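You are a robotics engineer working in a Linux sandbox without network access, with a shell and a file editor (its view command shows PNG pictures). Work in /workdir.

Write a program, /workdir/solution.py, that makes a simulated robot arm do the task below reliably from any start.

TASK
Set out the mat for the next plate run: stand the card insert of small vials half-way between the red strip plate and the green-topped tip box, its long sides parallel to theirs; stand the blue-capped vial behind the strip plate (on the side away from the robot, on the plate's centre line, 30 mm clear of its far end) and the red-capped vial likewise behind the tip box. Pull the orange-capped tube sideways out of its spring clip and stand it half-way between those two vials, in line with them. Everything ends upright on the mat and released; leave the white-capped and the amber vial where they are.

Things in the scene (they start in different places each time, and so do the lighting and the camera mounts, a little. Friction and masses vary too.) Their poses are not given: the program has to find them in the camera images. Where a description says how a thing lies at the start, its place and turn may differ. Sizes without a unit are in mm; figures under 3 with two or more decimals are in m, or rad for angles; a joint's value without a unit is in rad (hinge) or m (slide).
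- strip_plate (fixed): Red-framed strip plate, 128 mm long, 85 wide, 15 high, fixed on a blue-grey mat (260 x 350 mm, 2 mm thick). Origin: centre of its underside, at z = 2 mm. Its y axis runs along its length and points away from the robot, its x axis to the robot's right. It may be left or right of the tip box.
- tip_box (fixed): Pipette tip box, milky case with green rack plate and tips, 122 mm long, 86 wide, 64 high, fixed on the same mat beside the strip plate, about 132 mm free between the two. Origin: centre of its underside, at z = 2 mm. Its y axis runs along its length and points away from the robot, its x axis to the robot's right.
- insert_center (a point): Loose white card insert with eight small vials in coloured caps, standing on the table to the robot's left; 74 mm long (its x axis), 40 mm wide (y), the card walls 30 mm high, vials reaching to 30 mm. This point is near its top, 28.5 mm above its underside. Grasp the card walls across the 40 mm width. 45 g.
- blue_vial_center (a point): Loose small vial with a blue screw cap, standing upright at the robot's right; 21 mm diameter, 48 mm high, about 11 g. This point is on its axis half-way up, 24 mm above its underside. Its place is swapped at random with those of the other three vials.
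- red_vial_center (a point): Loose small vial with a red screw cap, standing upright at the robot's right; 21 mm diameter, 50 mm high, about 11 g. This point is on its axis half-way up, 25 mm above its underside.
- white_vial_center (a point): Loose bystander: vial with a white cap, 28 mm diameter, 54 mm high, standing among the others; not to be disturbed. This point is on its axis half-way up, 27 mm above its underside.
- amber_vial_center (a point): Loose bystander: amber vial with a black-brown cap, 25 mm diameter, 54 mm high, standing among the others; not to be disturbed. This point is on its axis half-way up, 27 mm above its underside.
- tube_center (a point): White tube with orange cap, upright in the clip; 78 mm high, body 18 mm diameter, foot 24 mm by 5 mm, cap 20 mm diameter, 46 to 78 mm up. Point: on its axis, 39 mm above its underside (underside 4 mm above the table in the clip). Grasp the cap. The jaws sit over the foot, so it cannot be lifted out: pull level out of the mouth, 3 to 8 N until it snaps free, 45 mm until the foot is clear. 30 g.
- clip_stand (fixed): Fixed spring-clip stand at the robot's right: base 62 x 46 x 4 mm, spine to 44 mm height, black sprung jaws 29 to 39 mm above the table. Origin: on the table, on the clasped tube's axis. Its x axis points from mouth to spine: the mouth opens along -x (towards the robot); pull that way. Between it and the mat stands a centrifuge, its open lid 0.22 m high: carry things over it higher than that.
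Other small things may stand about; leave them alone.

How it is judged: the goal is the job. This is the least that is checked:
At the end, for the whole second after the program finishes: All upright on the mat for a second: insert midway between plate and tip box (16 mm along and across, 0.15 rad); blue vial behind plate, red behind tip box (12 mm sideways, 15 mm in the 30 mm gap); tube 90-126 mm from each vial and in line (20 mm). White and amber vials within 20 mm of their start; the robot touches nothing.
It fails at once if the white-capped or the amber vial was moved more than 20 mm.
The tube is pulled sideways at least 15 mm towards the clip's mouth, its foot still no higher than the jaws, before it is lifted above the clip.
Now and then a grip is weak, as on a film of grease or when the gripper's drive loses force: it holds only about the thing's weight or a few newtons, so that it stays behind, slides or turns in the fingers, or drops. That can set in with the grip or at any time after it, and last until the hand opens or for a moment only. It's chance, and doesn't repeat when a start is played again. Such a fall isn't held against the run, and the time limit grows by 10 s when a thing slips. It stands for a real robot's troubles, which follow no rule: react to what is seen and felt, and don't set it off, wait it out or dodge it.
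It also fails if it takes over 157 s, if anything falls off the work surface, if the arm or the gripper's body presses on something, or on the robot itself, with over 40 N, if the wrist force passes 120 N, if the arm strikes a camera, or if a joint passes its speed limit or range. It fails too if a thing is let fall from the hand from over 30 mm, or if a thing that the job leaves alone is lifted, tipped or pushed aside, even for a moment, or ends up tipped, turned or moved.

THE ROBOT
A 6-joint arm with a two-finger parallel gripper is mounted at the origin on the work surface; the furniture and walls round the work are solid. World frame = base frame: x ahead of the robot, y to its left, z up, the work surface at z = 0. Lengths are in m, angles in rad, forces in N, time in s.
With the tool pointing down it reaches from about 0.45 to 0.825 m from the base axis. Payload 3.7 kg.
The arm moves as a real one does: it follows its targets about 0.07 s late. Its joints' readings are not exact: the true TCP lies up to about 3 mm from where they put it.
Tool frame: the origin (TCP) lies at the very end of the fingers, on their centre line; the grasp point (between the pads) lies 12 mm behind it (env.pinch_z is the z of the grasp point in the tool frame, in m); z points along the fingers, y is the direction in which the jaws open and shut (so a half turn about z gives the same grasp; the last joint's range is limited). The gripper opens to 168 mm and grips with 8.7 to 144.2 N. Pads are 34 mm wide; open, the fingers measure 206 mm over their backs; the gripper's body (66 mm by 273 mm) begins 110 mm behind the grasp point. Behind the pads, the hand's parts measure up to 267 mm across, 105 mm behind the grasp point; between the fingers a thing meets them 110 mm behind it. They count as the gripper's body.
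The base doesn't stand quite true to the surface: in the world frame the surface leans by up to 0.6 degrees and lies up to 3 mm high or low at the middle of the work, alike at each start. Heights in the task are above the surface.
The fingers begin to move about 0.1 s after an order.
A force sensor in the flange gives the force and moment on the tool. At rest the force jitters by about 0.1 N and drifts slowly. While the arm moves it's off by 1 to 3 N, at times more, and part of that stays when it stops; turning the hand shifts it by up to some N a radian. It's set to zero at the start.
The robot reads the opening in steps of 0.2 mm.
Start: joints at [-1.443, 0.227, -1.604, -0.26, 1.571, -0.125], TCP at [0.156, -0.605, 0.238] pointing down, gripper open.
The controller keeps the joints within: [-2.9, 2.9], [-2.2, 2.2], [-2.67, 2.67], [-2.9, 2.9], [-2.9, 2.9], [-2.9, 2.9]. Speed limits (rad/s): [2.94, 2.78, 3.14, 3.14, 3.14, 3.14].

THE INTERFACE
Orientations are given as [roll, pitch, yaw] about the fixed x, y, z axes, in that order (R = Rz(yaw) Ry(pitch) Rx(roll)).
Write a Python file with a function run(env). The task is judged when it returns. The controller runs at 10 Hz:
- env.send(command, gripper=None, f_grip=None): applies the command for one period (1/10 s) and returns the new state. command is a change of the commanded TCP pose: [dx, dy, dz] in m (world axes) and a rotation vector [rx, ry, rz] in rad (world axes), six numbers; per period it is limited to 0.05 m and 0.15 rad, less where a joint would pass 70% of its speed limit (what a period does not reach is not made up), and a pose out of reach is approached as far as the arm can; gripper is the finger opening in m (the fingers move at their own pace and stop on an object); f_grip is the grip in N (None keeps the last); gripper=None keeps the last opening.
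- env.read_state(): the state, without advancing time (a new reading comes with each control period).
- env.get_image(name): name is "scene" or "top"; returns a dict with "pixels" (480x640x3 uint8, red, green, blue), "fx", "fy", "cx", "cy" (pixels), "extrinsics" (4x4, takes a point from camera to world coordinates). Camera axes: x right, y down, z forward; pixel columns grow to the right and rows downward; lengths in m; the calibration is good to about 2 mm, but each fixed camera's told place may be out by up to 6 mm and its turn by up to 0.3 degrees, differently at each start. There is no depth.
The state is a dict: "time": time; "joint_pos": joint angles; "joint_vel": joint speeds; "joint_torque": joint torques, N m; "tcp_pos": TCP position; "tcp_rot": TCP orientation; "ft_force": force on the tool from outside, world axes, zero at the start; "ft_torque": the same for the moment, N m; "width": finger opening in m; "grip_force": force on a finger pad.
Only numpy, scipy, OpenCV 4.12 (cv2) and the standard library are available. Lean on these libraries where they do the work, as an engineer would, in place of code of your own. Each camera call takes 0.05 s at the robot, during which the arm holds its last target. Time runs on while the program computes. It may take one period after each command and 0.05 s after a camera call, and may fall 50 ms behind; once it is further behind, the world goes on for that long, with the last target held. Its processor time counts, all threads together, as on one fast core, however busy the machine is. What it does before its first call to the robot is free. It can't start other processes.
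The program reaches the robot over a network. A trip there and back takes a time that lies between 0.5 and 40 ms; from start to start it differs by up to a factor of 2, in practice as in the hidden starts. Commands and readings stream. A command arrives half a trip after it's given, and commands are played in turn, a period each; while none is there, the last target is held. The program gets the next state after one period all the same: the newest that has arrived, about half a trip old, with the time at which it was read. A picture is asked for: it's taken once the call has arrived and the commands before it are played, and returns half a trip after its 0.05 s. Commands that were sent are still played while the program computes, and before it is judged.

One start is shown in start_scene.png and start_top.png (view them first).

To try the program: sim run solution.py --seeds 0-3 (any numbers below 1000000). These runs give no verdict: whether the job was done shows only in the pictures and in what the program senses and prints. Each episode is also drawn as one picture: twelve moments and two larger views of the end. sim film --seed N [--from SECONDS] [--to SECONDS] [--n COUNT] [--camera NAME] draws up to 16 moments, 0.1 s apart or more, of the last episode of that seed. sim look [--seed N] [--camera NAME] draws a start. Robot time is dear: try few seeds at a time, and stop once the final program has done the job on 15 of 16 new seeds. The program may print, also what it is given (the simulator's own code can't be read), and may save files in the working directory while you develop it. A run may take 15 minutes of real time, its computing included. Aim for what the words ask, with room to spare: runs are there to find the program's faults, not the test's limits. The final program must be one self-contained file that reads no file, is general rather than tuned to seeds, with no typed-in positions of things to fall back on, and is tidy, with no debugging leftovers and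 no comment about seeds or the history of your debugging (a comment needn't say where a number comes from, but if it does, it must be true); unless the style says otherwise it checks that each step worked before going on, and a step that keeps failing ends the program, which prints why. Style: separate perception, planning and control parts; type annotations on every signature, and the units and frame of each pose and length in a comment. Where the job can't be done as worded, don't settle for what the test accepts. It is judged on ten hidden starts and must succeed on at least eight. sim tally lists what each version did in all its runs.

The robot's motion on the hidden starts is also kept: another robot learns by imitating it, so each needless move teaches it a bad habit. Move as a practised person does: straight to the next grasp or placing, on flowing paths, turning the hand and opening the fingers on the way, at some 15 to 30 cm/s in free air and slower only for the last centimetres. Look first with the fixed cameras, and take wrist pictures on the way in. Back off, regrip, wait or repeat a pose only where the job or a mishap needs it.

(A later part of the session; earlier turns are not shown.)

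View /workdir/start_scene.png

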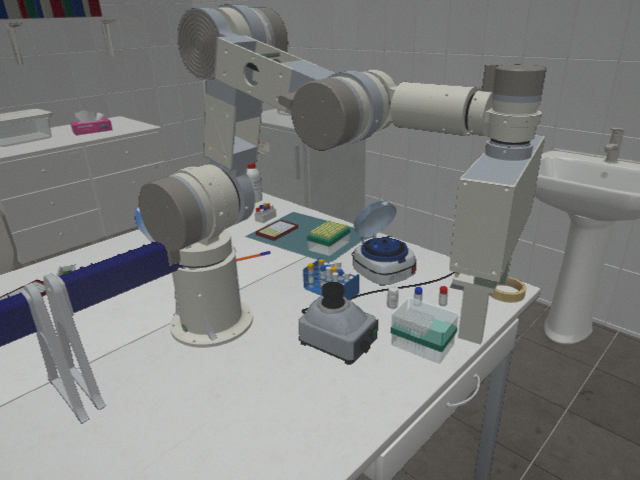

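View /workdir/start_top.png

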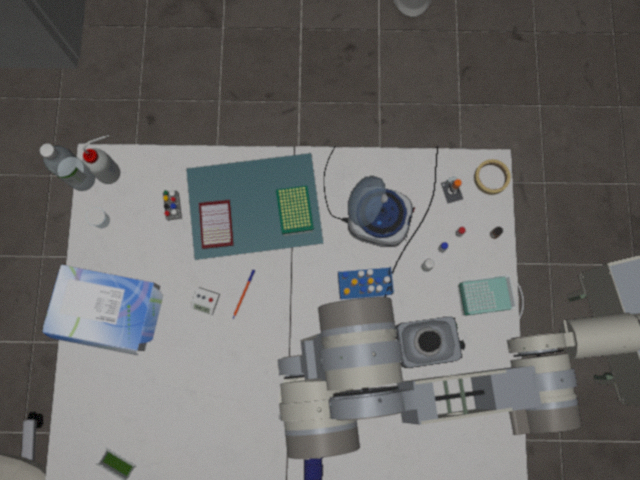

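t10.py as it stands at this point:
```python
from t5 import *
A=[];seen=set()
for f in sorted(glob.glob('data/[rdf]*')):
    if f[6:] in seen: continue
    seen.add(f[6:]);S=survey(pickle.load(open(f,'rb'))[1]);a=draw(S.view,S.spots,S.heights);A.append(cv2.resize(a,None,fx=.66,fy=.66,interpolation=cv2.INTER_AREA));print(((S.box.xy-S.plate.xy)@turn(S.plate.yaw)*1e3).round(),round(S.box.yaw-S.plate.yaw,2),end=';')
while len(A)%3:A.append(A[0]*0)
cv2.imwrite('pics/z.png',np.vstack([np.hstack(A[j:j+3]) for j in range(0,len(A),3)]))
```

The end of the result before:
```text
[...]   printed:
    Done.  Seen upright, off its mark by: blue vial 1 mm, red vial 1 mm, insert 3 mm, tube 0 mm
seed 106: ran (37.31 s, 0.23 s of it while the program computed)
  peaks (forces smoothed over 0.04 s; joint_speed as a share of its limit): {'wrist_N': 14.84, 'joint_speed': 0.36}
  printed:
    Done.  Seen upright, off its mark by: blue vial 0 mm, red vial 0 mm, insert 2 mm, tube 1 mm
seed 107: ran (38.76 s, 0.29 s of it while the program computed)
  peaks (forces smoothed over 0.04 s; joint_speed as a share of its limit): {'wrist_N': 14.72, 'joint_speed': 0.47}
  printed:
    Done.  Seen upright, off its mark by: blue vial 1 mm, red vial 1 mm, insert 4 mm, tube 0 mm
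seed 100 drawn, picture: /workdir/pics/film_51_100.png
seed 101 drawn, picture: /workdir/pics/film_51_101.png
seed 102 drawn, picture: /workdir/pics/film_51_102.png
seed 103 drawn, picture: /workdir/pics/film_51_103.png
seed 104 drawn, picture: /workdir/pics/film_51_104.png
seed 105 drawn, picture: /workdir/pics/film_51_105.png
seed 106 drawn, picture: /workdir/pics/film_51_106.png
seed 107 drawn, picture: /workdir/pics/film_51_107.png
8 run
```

```bash
cd /workdir; sim run solution.py --seeds 108-115 | grep -v drawn; for s in $(seq 100 115); do sim film --seed $s --n 2 --camera top; done | tail -2; ls -t pics | head -3; python3 -c "
import cv2,glob
print(cv2.imread(sorted(glob.glob('pics/part_*_115.png'))[-1]).shape)"
```

```text
seed 108: ran (37.19 s, 0.42 s of it while the program computed)
  peaks (forces smoothed over 0.04 s; joint_speed as a share of its limit): {'wrist_N': 29.57, 'joint_speed': 0.44}
  printed:
    Done.  Seen upright, off its mark by: blue vial 0 mm, red vial 0 mm, insert 2 mm, tube 1 mm
seed 109: ran (41.96 s, 0.58 s of it while the program computed)
  peaks (forces smoothed over 0.04 s; joint_speed as a share of its limit): {'wrist_N': 16.4, 'joint_speed': 0.36}
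  printed:
    31.5 s: the grip on the tube is weak; renewing it
    Done.  Seen upright, off its mark by: blue vial 2 mm, red vial 2 mm, insert 2 mm, tube 1 mm
seed 110: ran (38.9 s, 0.53 s of it while the program computed)
  peaks (forces smoothed over 0.04 s; joint_speed as a share of its limit): {'wrist_N': 16.06, 'joint_speed': 0.4}
  printed:
    Done.  Seen upright, off its mark by: blue vial 2 mm, red vial 6 mm, insert 2 mm, tube 1 mm
seed 111: ran (42.94 s, 0.77 s of it while the program computed)
  peaks (forces smoothed over 0.04 s; joint_speed as a share of its limit): {'wrist_N': 12.43, 'joint_speed': 0.39}
  printed:
    Done.  Seen upright, off its mark by: blue vial 1 mm, red vial 1 mm, insert 9 mm, tube 5 mm
seed 112: ran (37.9 s, 0.12 s of it while the program computed)
  peaks (forces smoothed over 0.04 s; joint_speed as a share of its limit): {'wrist_N': 13.04, 'joint_speed': 0.48}
  printed:
    Done.  Seen upright, off its mark by: blue vial 1 mm, red vial 2 mm, insert 3 mm, tube 1 mm
seed 113: ran (38.44 s, 0.17 s of it while the program computed)
  peaks (forces smoothed over 0.04 s; joint_speed as a share of its limit): {'wrist_N': 15.64, 'joint_speed': 0.38}
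  printed:
    Done.  Seen upright, off its mark by: blue vial 1 mm, red vial 1 mm, insert 2 mm, tube 1 mm
seed 114: ran (40.32 s, 0.33 s of it while the program computed)
  peaks (forces smoothed over 0.04 s; joint_speed as a share of its limit): {'wrist_N': 15.53, 'joint_speed': 0.38}
  printed:
    4.6 s: the grip on the red vial is weak; renewing it
    Done.  Seen upright, off its mark by: blue vial 2 mm, red vial 2 mm, insert 2 mm, tube 1 mm
seed 115: ran (39.84 s, 0.27 s of it while the program computed)
  peaks (forces smoothed over 0.04 s; joint_speed as a share of its limit): {'wrist_N': 16.67, 'joint_speed': 0.38}
  printed:
    30.4 s: the grip on the tube is weak; renewing it
    Done.  Seen upright, off its mark by: blue vial 0 mm, red vial 1 mm, insert 2 mm, tube 2 mm
8 run
picture: /workdir/pics/part_15_114.png
picture: /workdir/pics/part_16_115.png
part_16_115.png
part_15_114.png
part_14_113.png
(450, 1200, 3)
```

```bash
cd /workdir; python3 -c "
import cv2,glob,numpy as np
A=[]
for s in range(100,116):
    a=cv2.imread(glob.glob(f'pics/part_*_{s}.png')[0]);b,e=a[110:310,30:530],a[110:310,630:1130]
    d=np.clip(cv2.absdiff(b,e).astype(int)*3,0,255).astype('uint8');r=np.hstack([e,d]).copy();cv2.putText(r,str(s),(5,15),0,.5,(0,255,255));A.append(r)
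cv2.imwrite('pics/z.png',np.vstack([np.hstack(A[j:j+2]) for j in range(0,16,2)]))"; sim film --seed 108 --from 19 --to 37 --n 12 --camera scene; sim tally solution.py
```

View /workdir/pics/z.png

View /workdir/pics/film_59_108.png

```text
picture: /workdir/pics/part_17_108.png
version 1, probe.py: 12 runs, on seeds 0-11; peak wrist force 0 N, highest fall 0 mm, largest shift of a thing to be left alone 0 mm
version 2, probe2.py: 1 runs, on seeds 0; peak wrist force 3 N, highest fall 0 mm, largest shift of a thing to be left alone 0 mm
version 3, probe3.py: 3 runs, on seeds 1-3; peak wrist force 53 N, highest fall 0 mm, largest shift of a thing to be left alone 0 mm
version 4, dev.py: 1 runs, on seeds 0; peak wrist force 54 N, highest fall 2 mm, largest shift of a thing to be left alone 0 mm
version 5, dev.py: 8 runs, on seeds 0-7; peak wrist force 17 N, highest fall 0 mm, largest shift of a thing to be left alone 0 mm
version 6, dev.py: 4 runs, on seeds 8-11; peak wrist force 8 N, highest fall 175 mm, largest shift of a thing to be left alone 6 mm
version 7, dev.py: 4 runs, on seeds 5-6,10-11; peak wrist force 15 N, highest fall 0 mm, largest shift of a thing to be left alone 0 mm
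version 8, devf.py: 4 runs, on seeds 20-23; peak wrist force 24 N, highest fall 56 mm, largest shift of a thing to be left alone 0 mm
version 9, devf.py: 6 runs, on seeds 24-29; peak wrist force 20 N, highest fall 740 mm, largest shift of a thing to be left alone 0 mm
version 10, solution.py as it stands: 16 runs, on seeds 100-115; peak wrist force 30 N, highest fall 0 mm, largest shift of a thing to be left alone 0 mm
```

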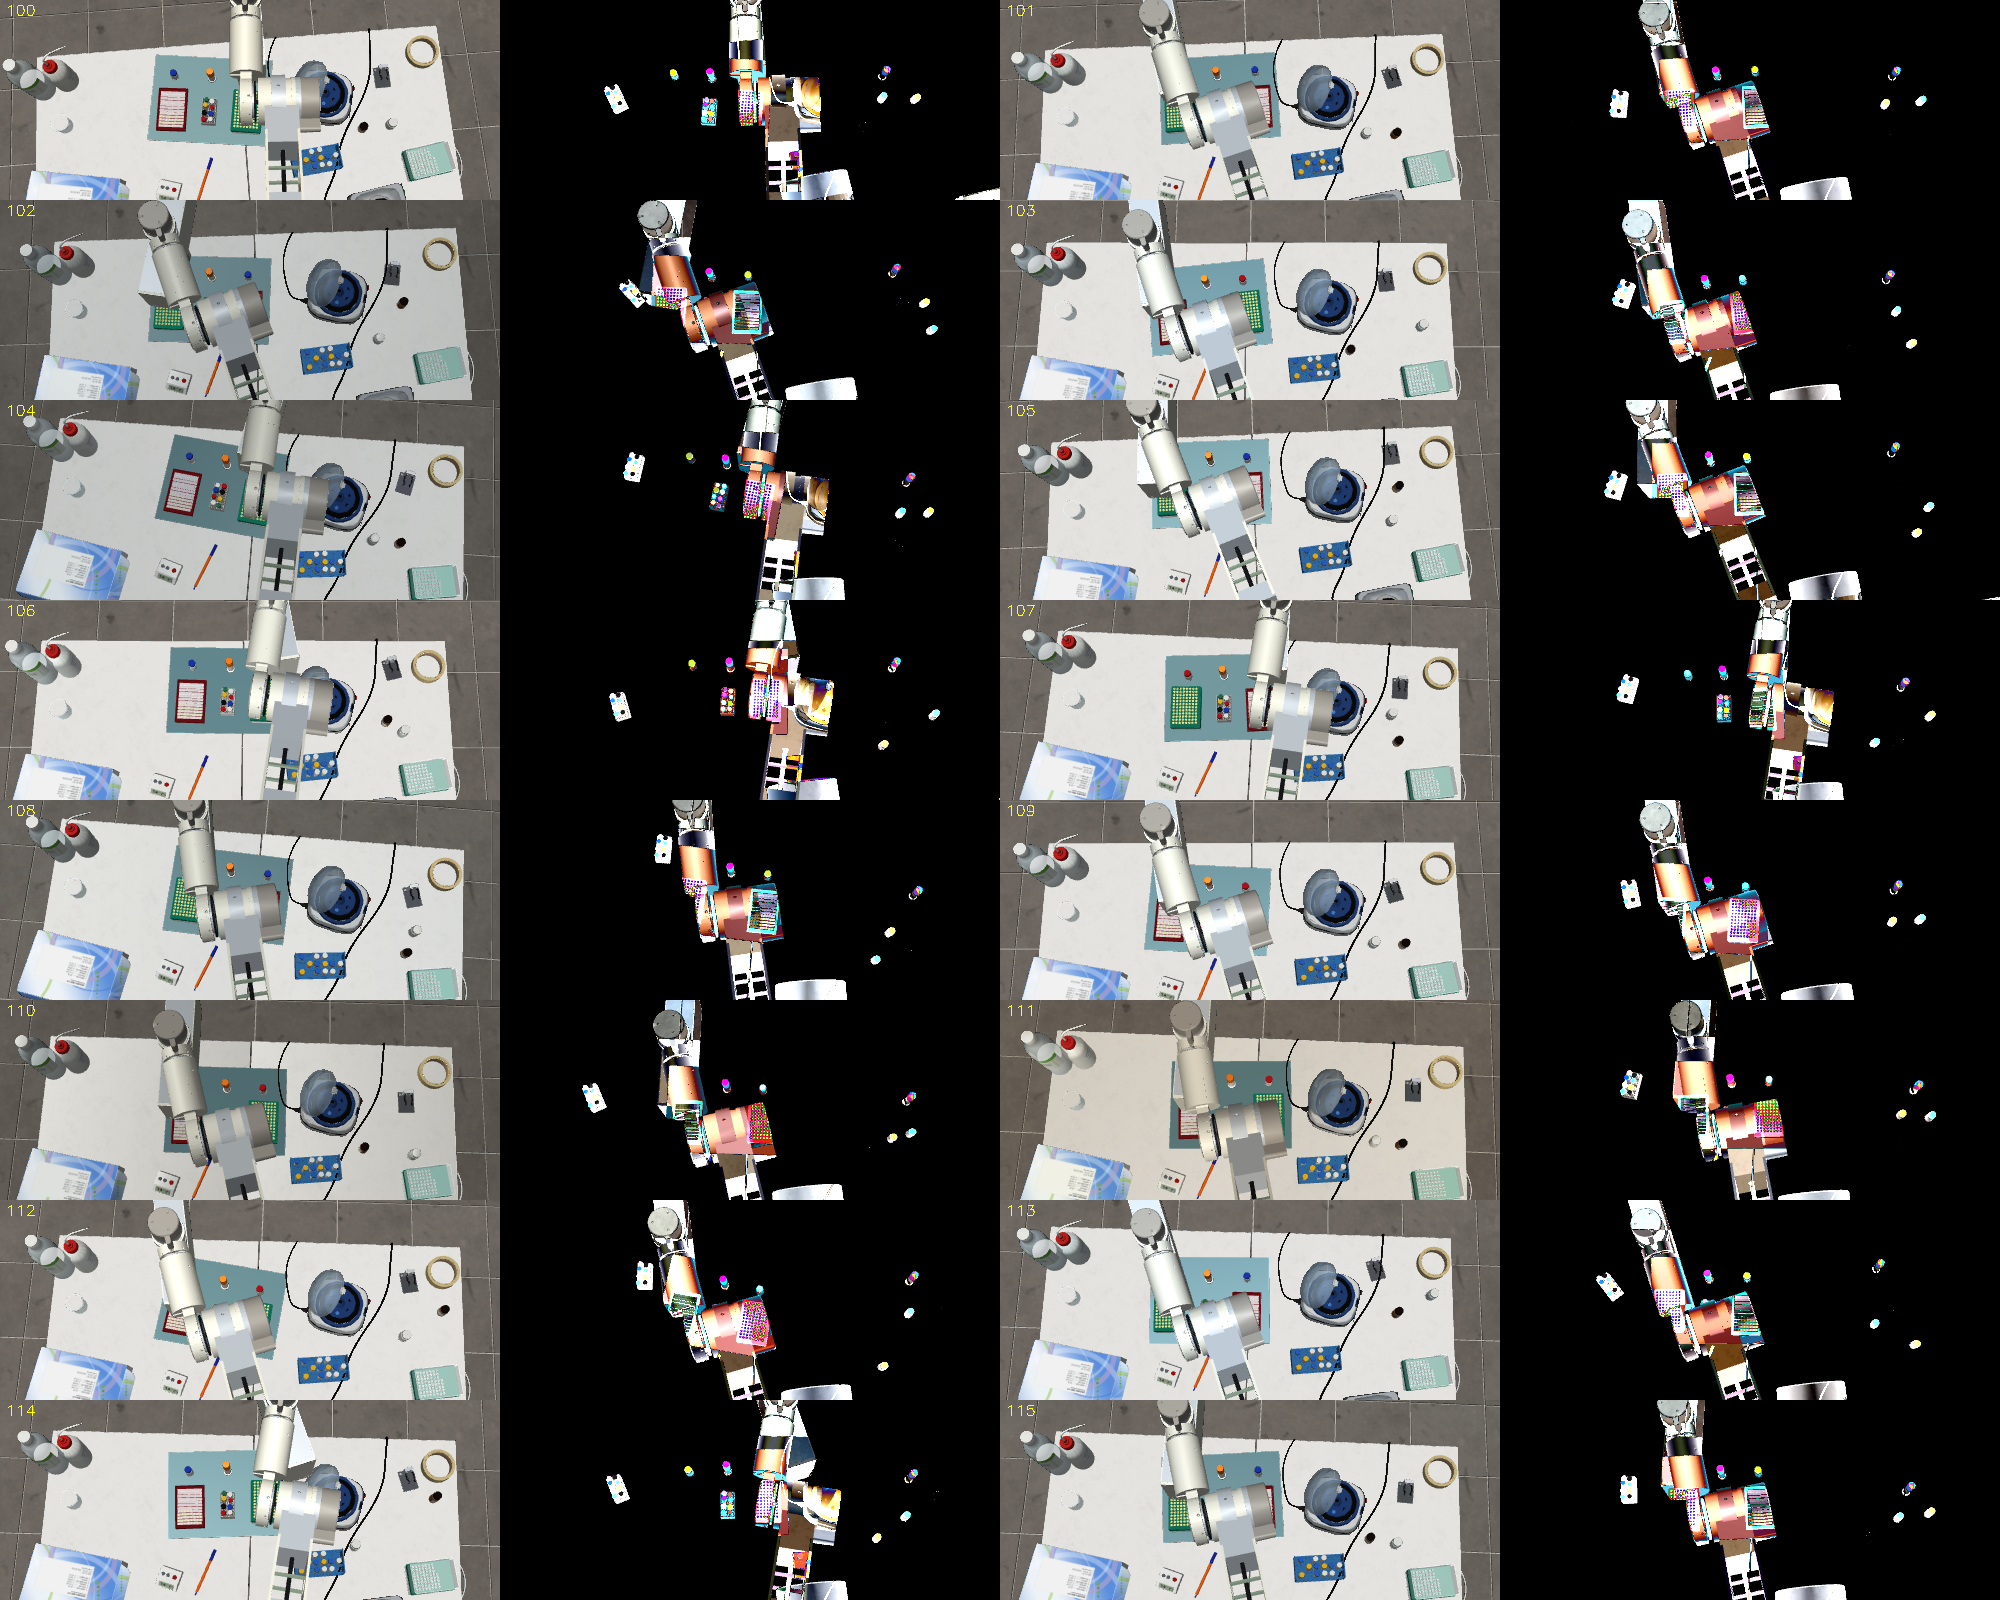

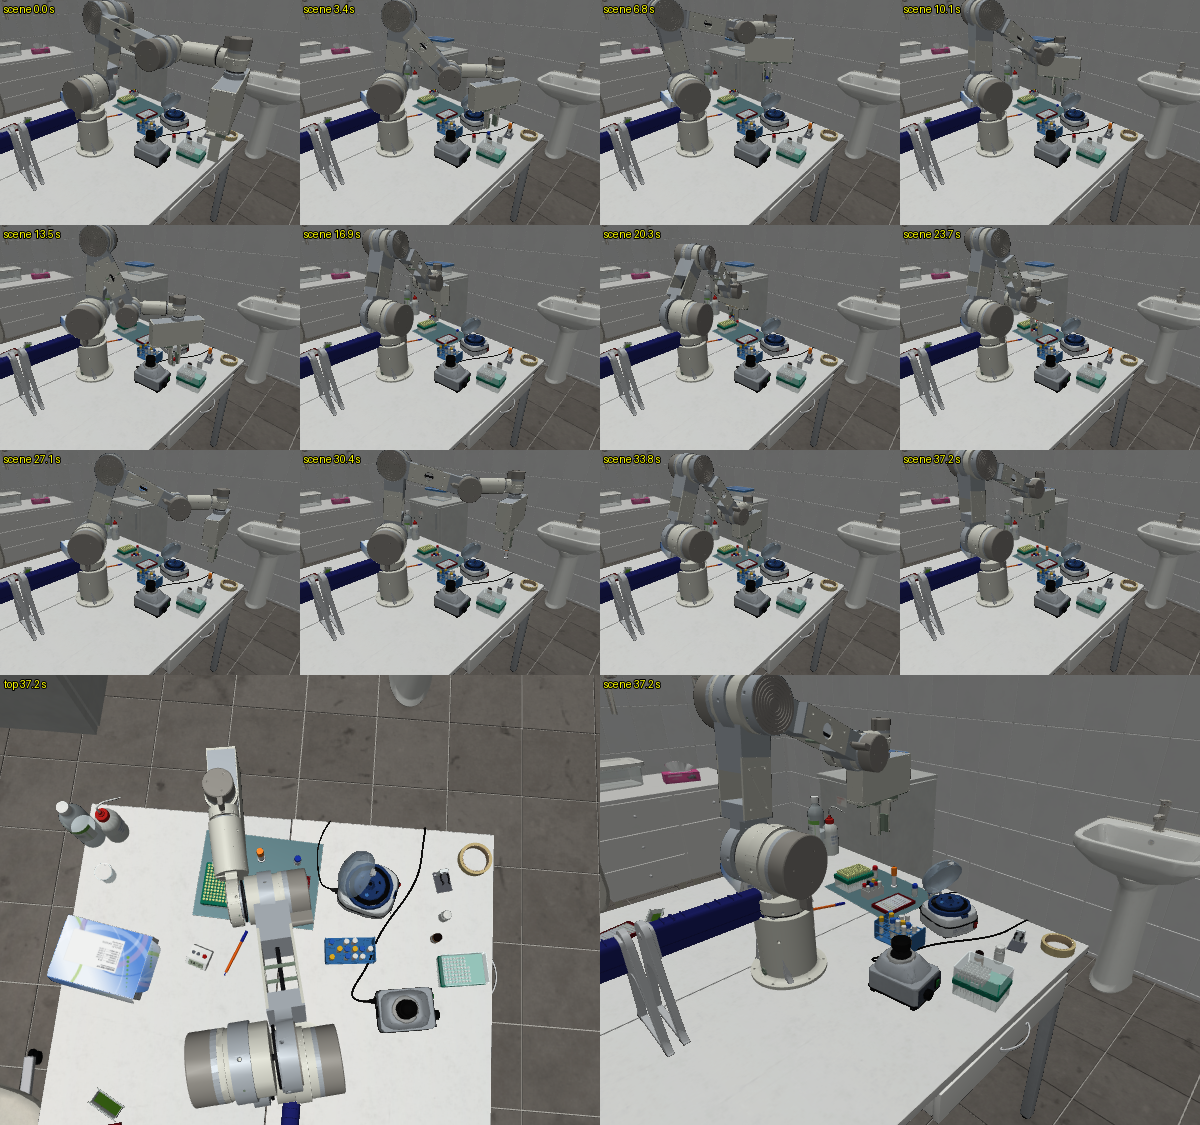

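```bash
cd /workdir; cat solution.py harness.py > dev.py; echo FAULT=0 >> dev.py; sim run dev.py --seeds 108 | tee o.txt; k=$(grep -o 'key [0-9]*' o.txt | cut -c5-); python3 -c "
import pickle,numpy as np,cv2,glob
log,_=pickle.load(open('data/r$k.pkl','rb'))
for (c,g,f,s),(_,_,_,p) in zip(log[1:],log):
    if np.linalg.norm(s['ft_force']-p['ft_force'])>4.5: print(round(s['time'],1),s['tcp_pos'].round(3),s['ft_force'].round(1),g,s['width'])
A=[cv2.resize(cv2.imread(sorted(glob.glob(f'pics/film_5*_{s}.png'))[0])[830:950,810:990],None,fx=2.5,fy=2.5,interpolation=cv2.INTER_CUBIC) for s in range(100,116)]
cv2.imwrite('pics/z.png',np.vstack([np.hstack(A[j:j+4]) for j in range(0,16,4)]))"
```

View /workdir/pics/z.png

```text
seed 108: ran (39.38 s, 0.2 s of it while the program computed)
  peaks (forces smoothed over 0.04 s; joint_speed as a share of its limit): {'wrist_N': 24.04, 'joint_speed': 0.44}
  printed:
      blue vial [ 0.412 -0.319]  cost 11.6 pick -1.92/0.00 place -2.62/0.00 
      red vial [ 0.329 -0.281]  cost 2.6 pick -2.09/0.00 place -0.35/0.00 
    13.1 s: the grip on the red vial is weak; renewing it
      insert [0.608 0.354]  cost 0.4 pick 0.03/0.00 place -0.03/0.00 
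      tube [ 0.528 -0.384]  cost 1.3 pick -1.34/0.00 place -1.40/0.00 
    {'blue vial': [0.6, -0.4], 'red vial': [-0.2, -0.3], 'insert': [1.2, 1.9], 'tube': [1.0, 1.0]} 0.0
    Done.  Seen upright, off its mark by: blue vial 1 mm, red vial 0 mm, insert 2 mm, tube 1 mm
    key 84162 weak [13.1]
seed 108 drawn, picture: /workdir/pics/film_60_108.png
1 run
8.7 [0.549 0.045 0.019] [-0.2 -1.6  9. ] 0.0 0.020227
8.9 [0.548 0.045 0.018] [ 0.9 -1.7  0.2] 0.037000000000000005 0.034546999999999994
14.8 [ 0.329 -0.278  0.019] [-0.7  0.9 17.4] 0.0 0.020048
14.9 [ 0.329 -0.278  0.019] [ 2.6 -1.6 10.2] 0.0 0.020048
15.1 [ 0.327 -0.277  0.02 ] [ 0.4 -0.5 -2.1] 0.0 0.020048
19.6 [0.556 0.257 0.019] [-1.7 -0.8  6.4] 0.0 0.020048
19.6 [0.556 0.258 0.019] [-2.8 -1.2 13.3] 0.0 0.020048
19.9 [0.558 0.258 0.019] [-4.  -1.5 25. ] 0.037000000000000005 0.020048
20.1 [0.556 0.258 0.017] [-0.7 -0.7 -0.4] 0.037000000000000005 0.034905
25.7 [0.45  0.156 0.012] [-3.1 -0.6 11.5] 0.0 0.040991
25.8 [0.451 0.156 0.012] [-4.4 -1.  18.6] 0.056991 0.040991
25.9 [0.45  0.156 0.011] [-1.4 -0.7  0.1] 0.056991 0.054773999999999996
35.9 [0.553 0.152 0.06 ] [-2.1 -0.3  8.5] 0.0 0.017720999999999997
36.1 [0.553 0.152 0.059] [-0.1 -0.3 -0.2] 0.035 0.03222
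```

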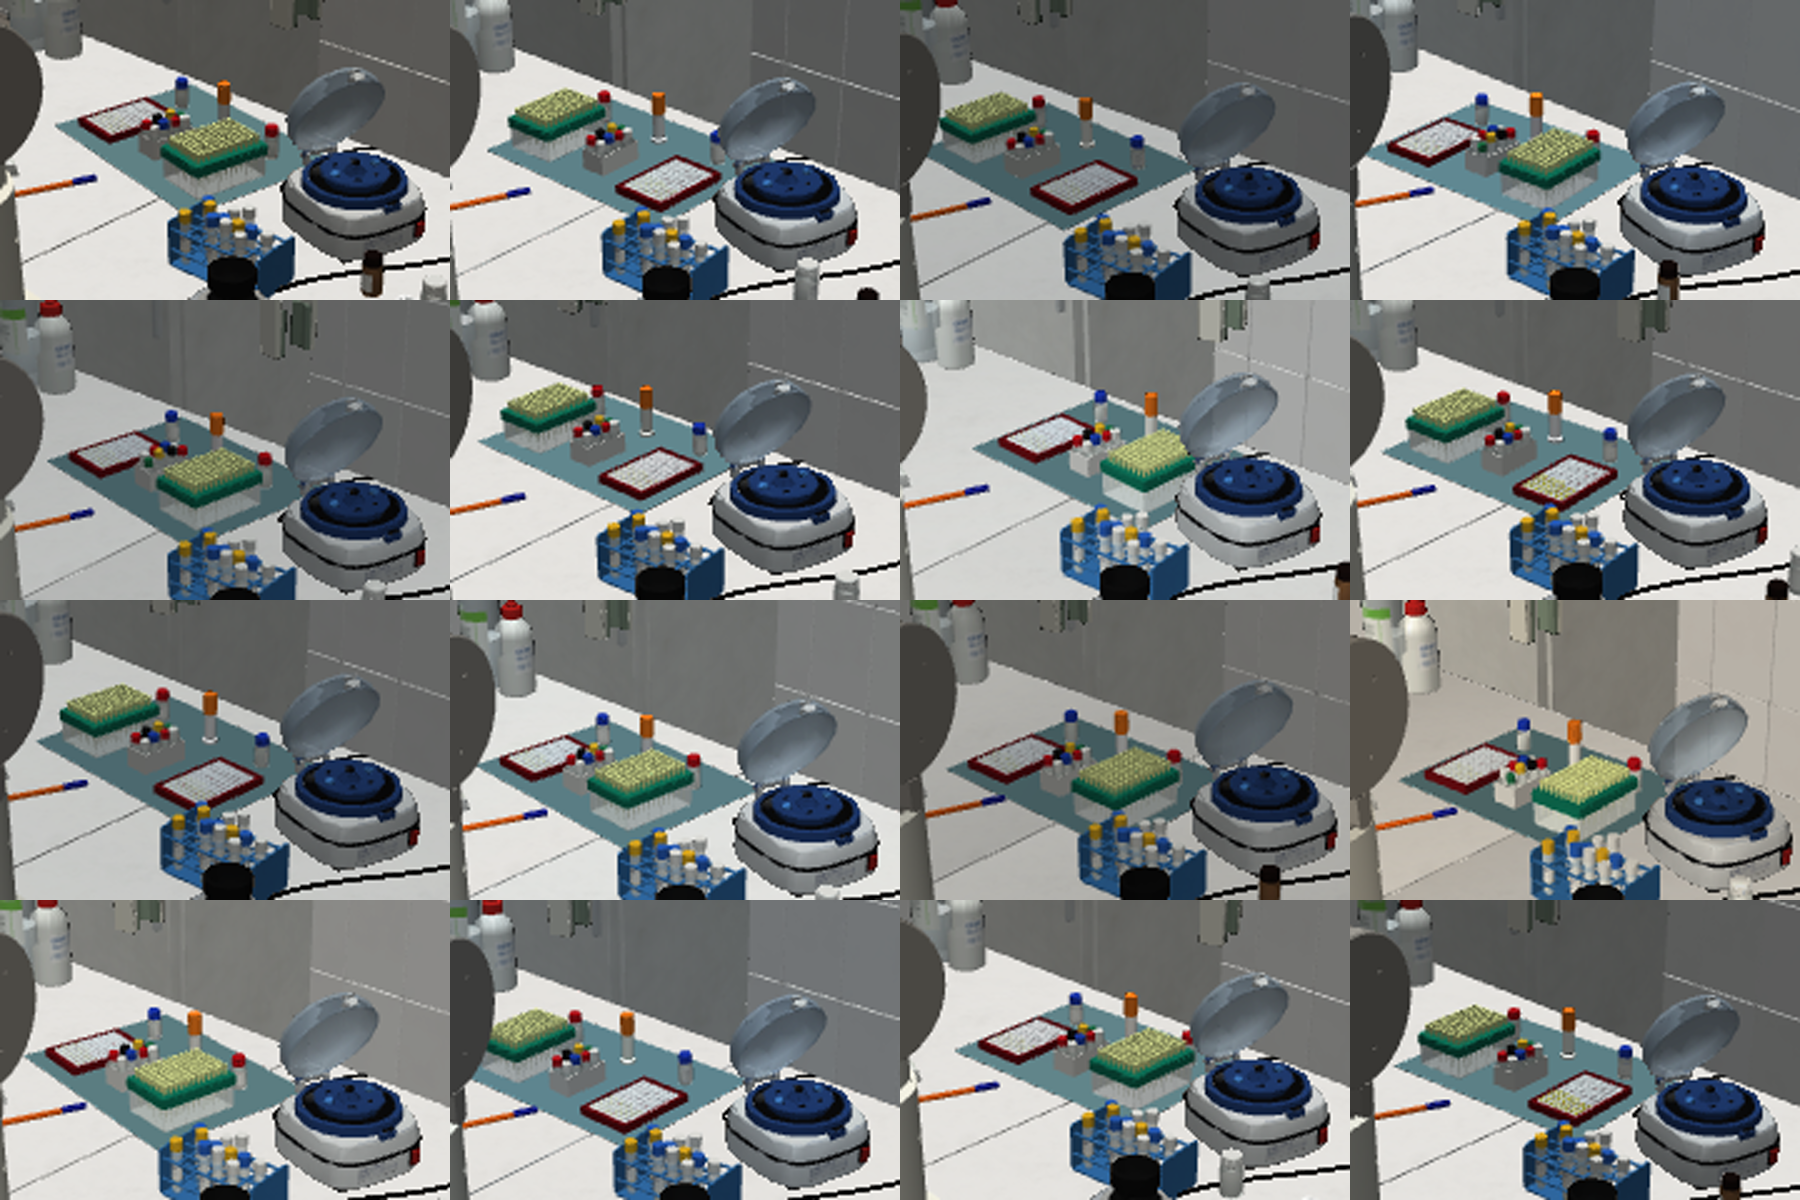

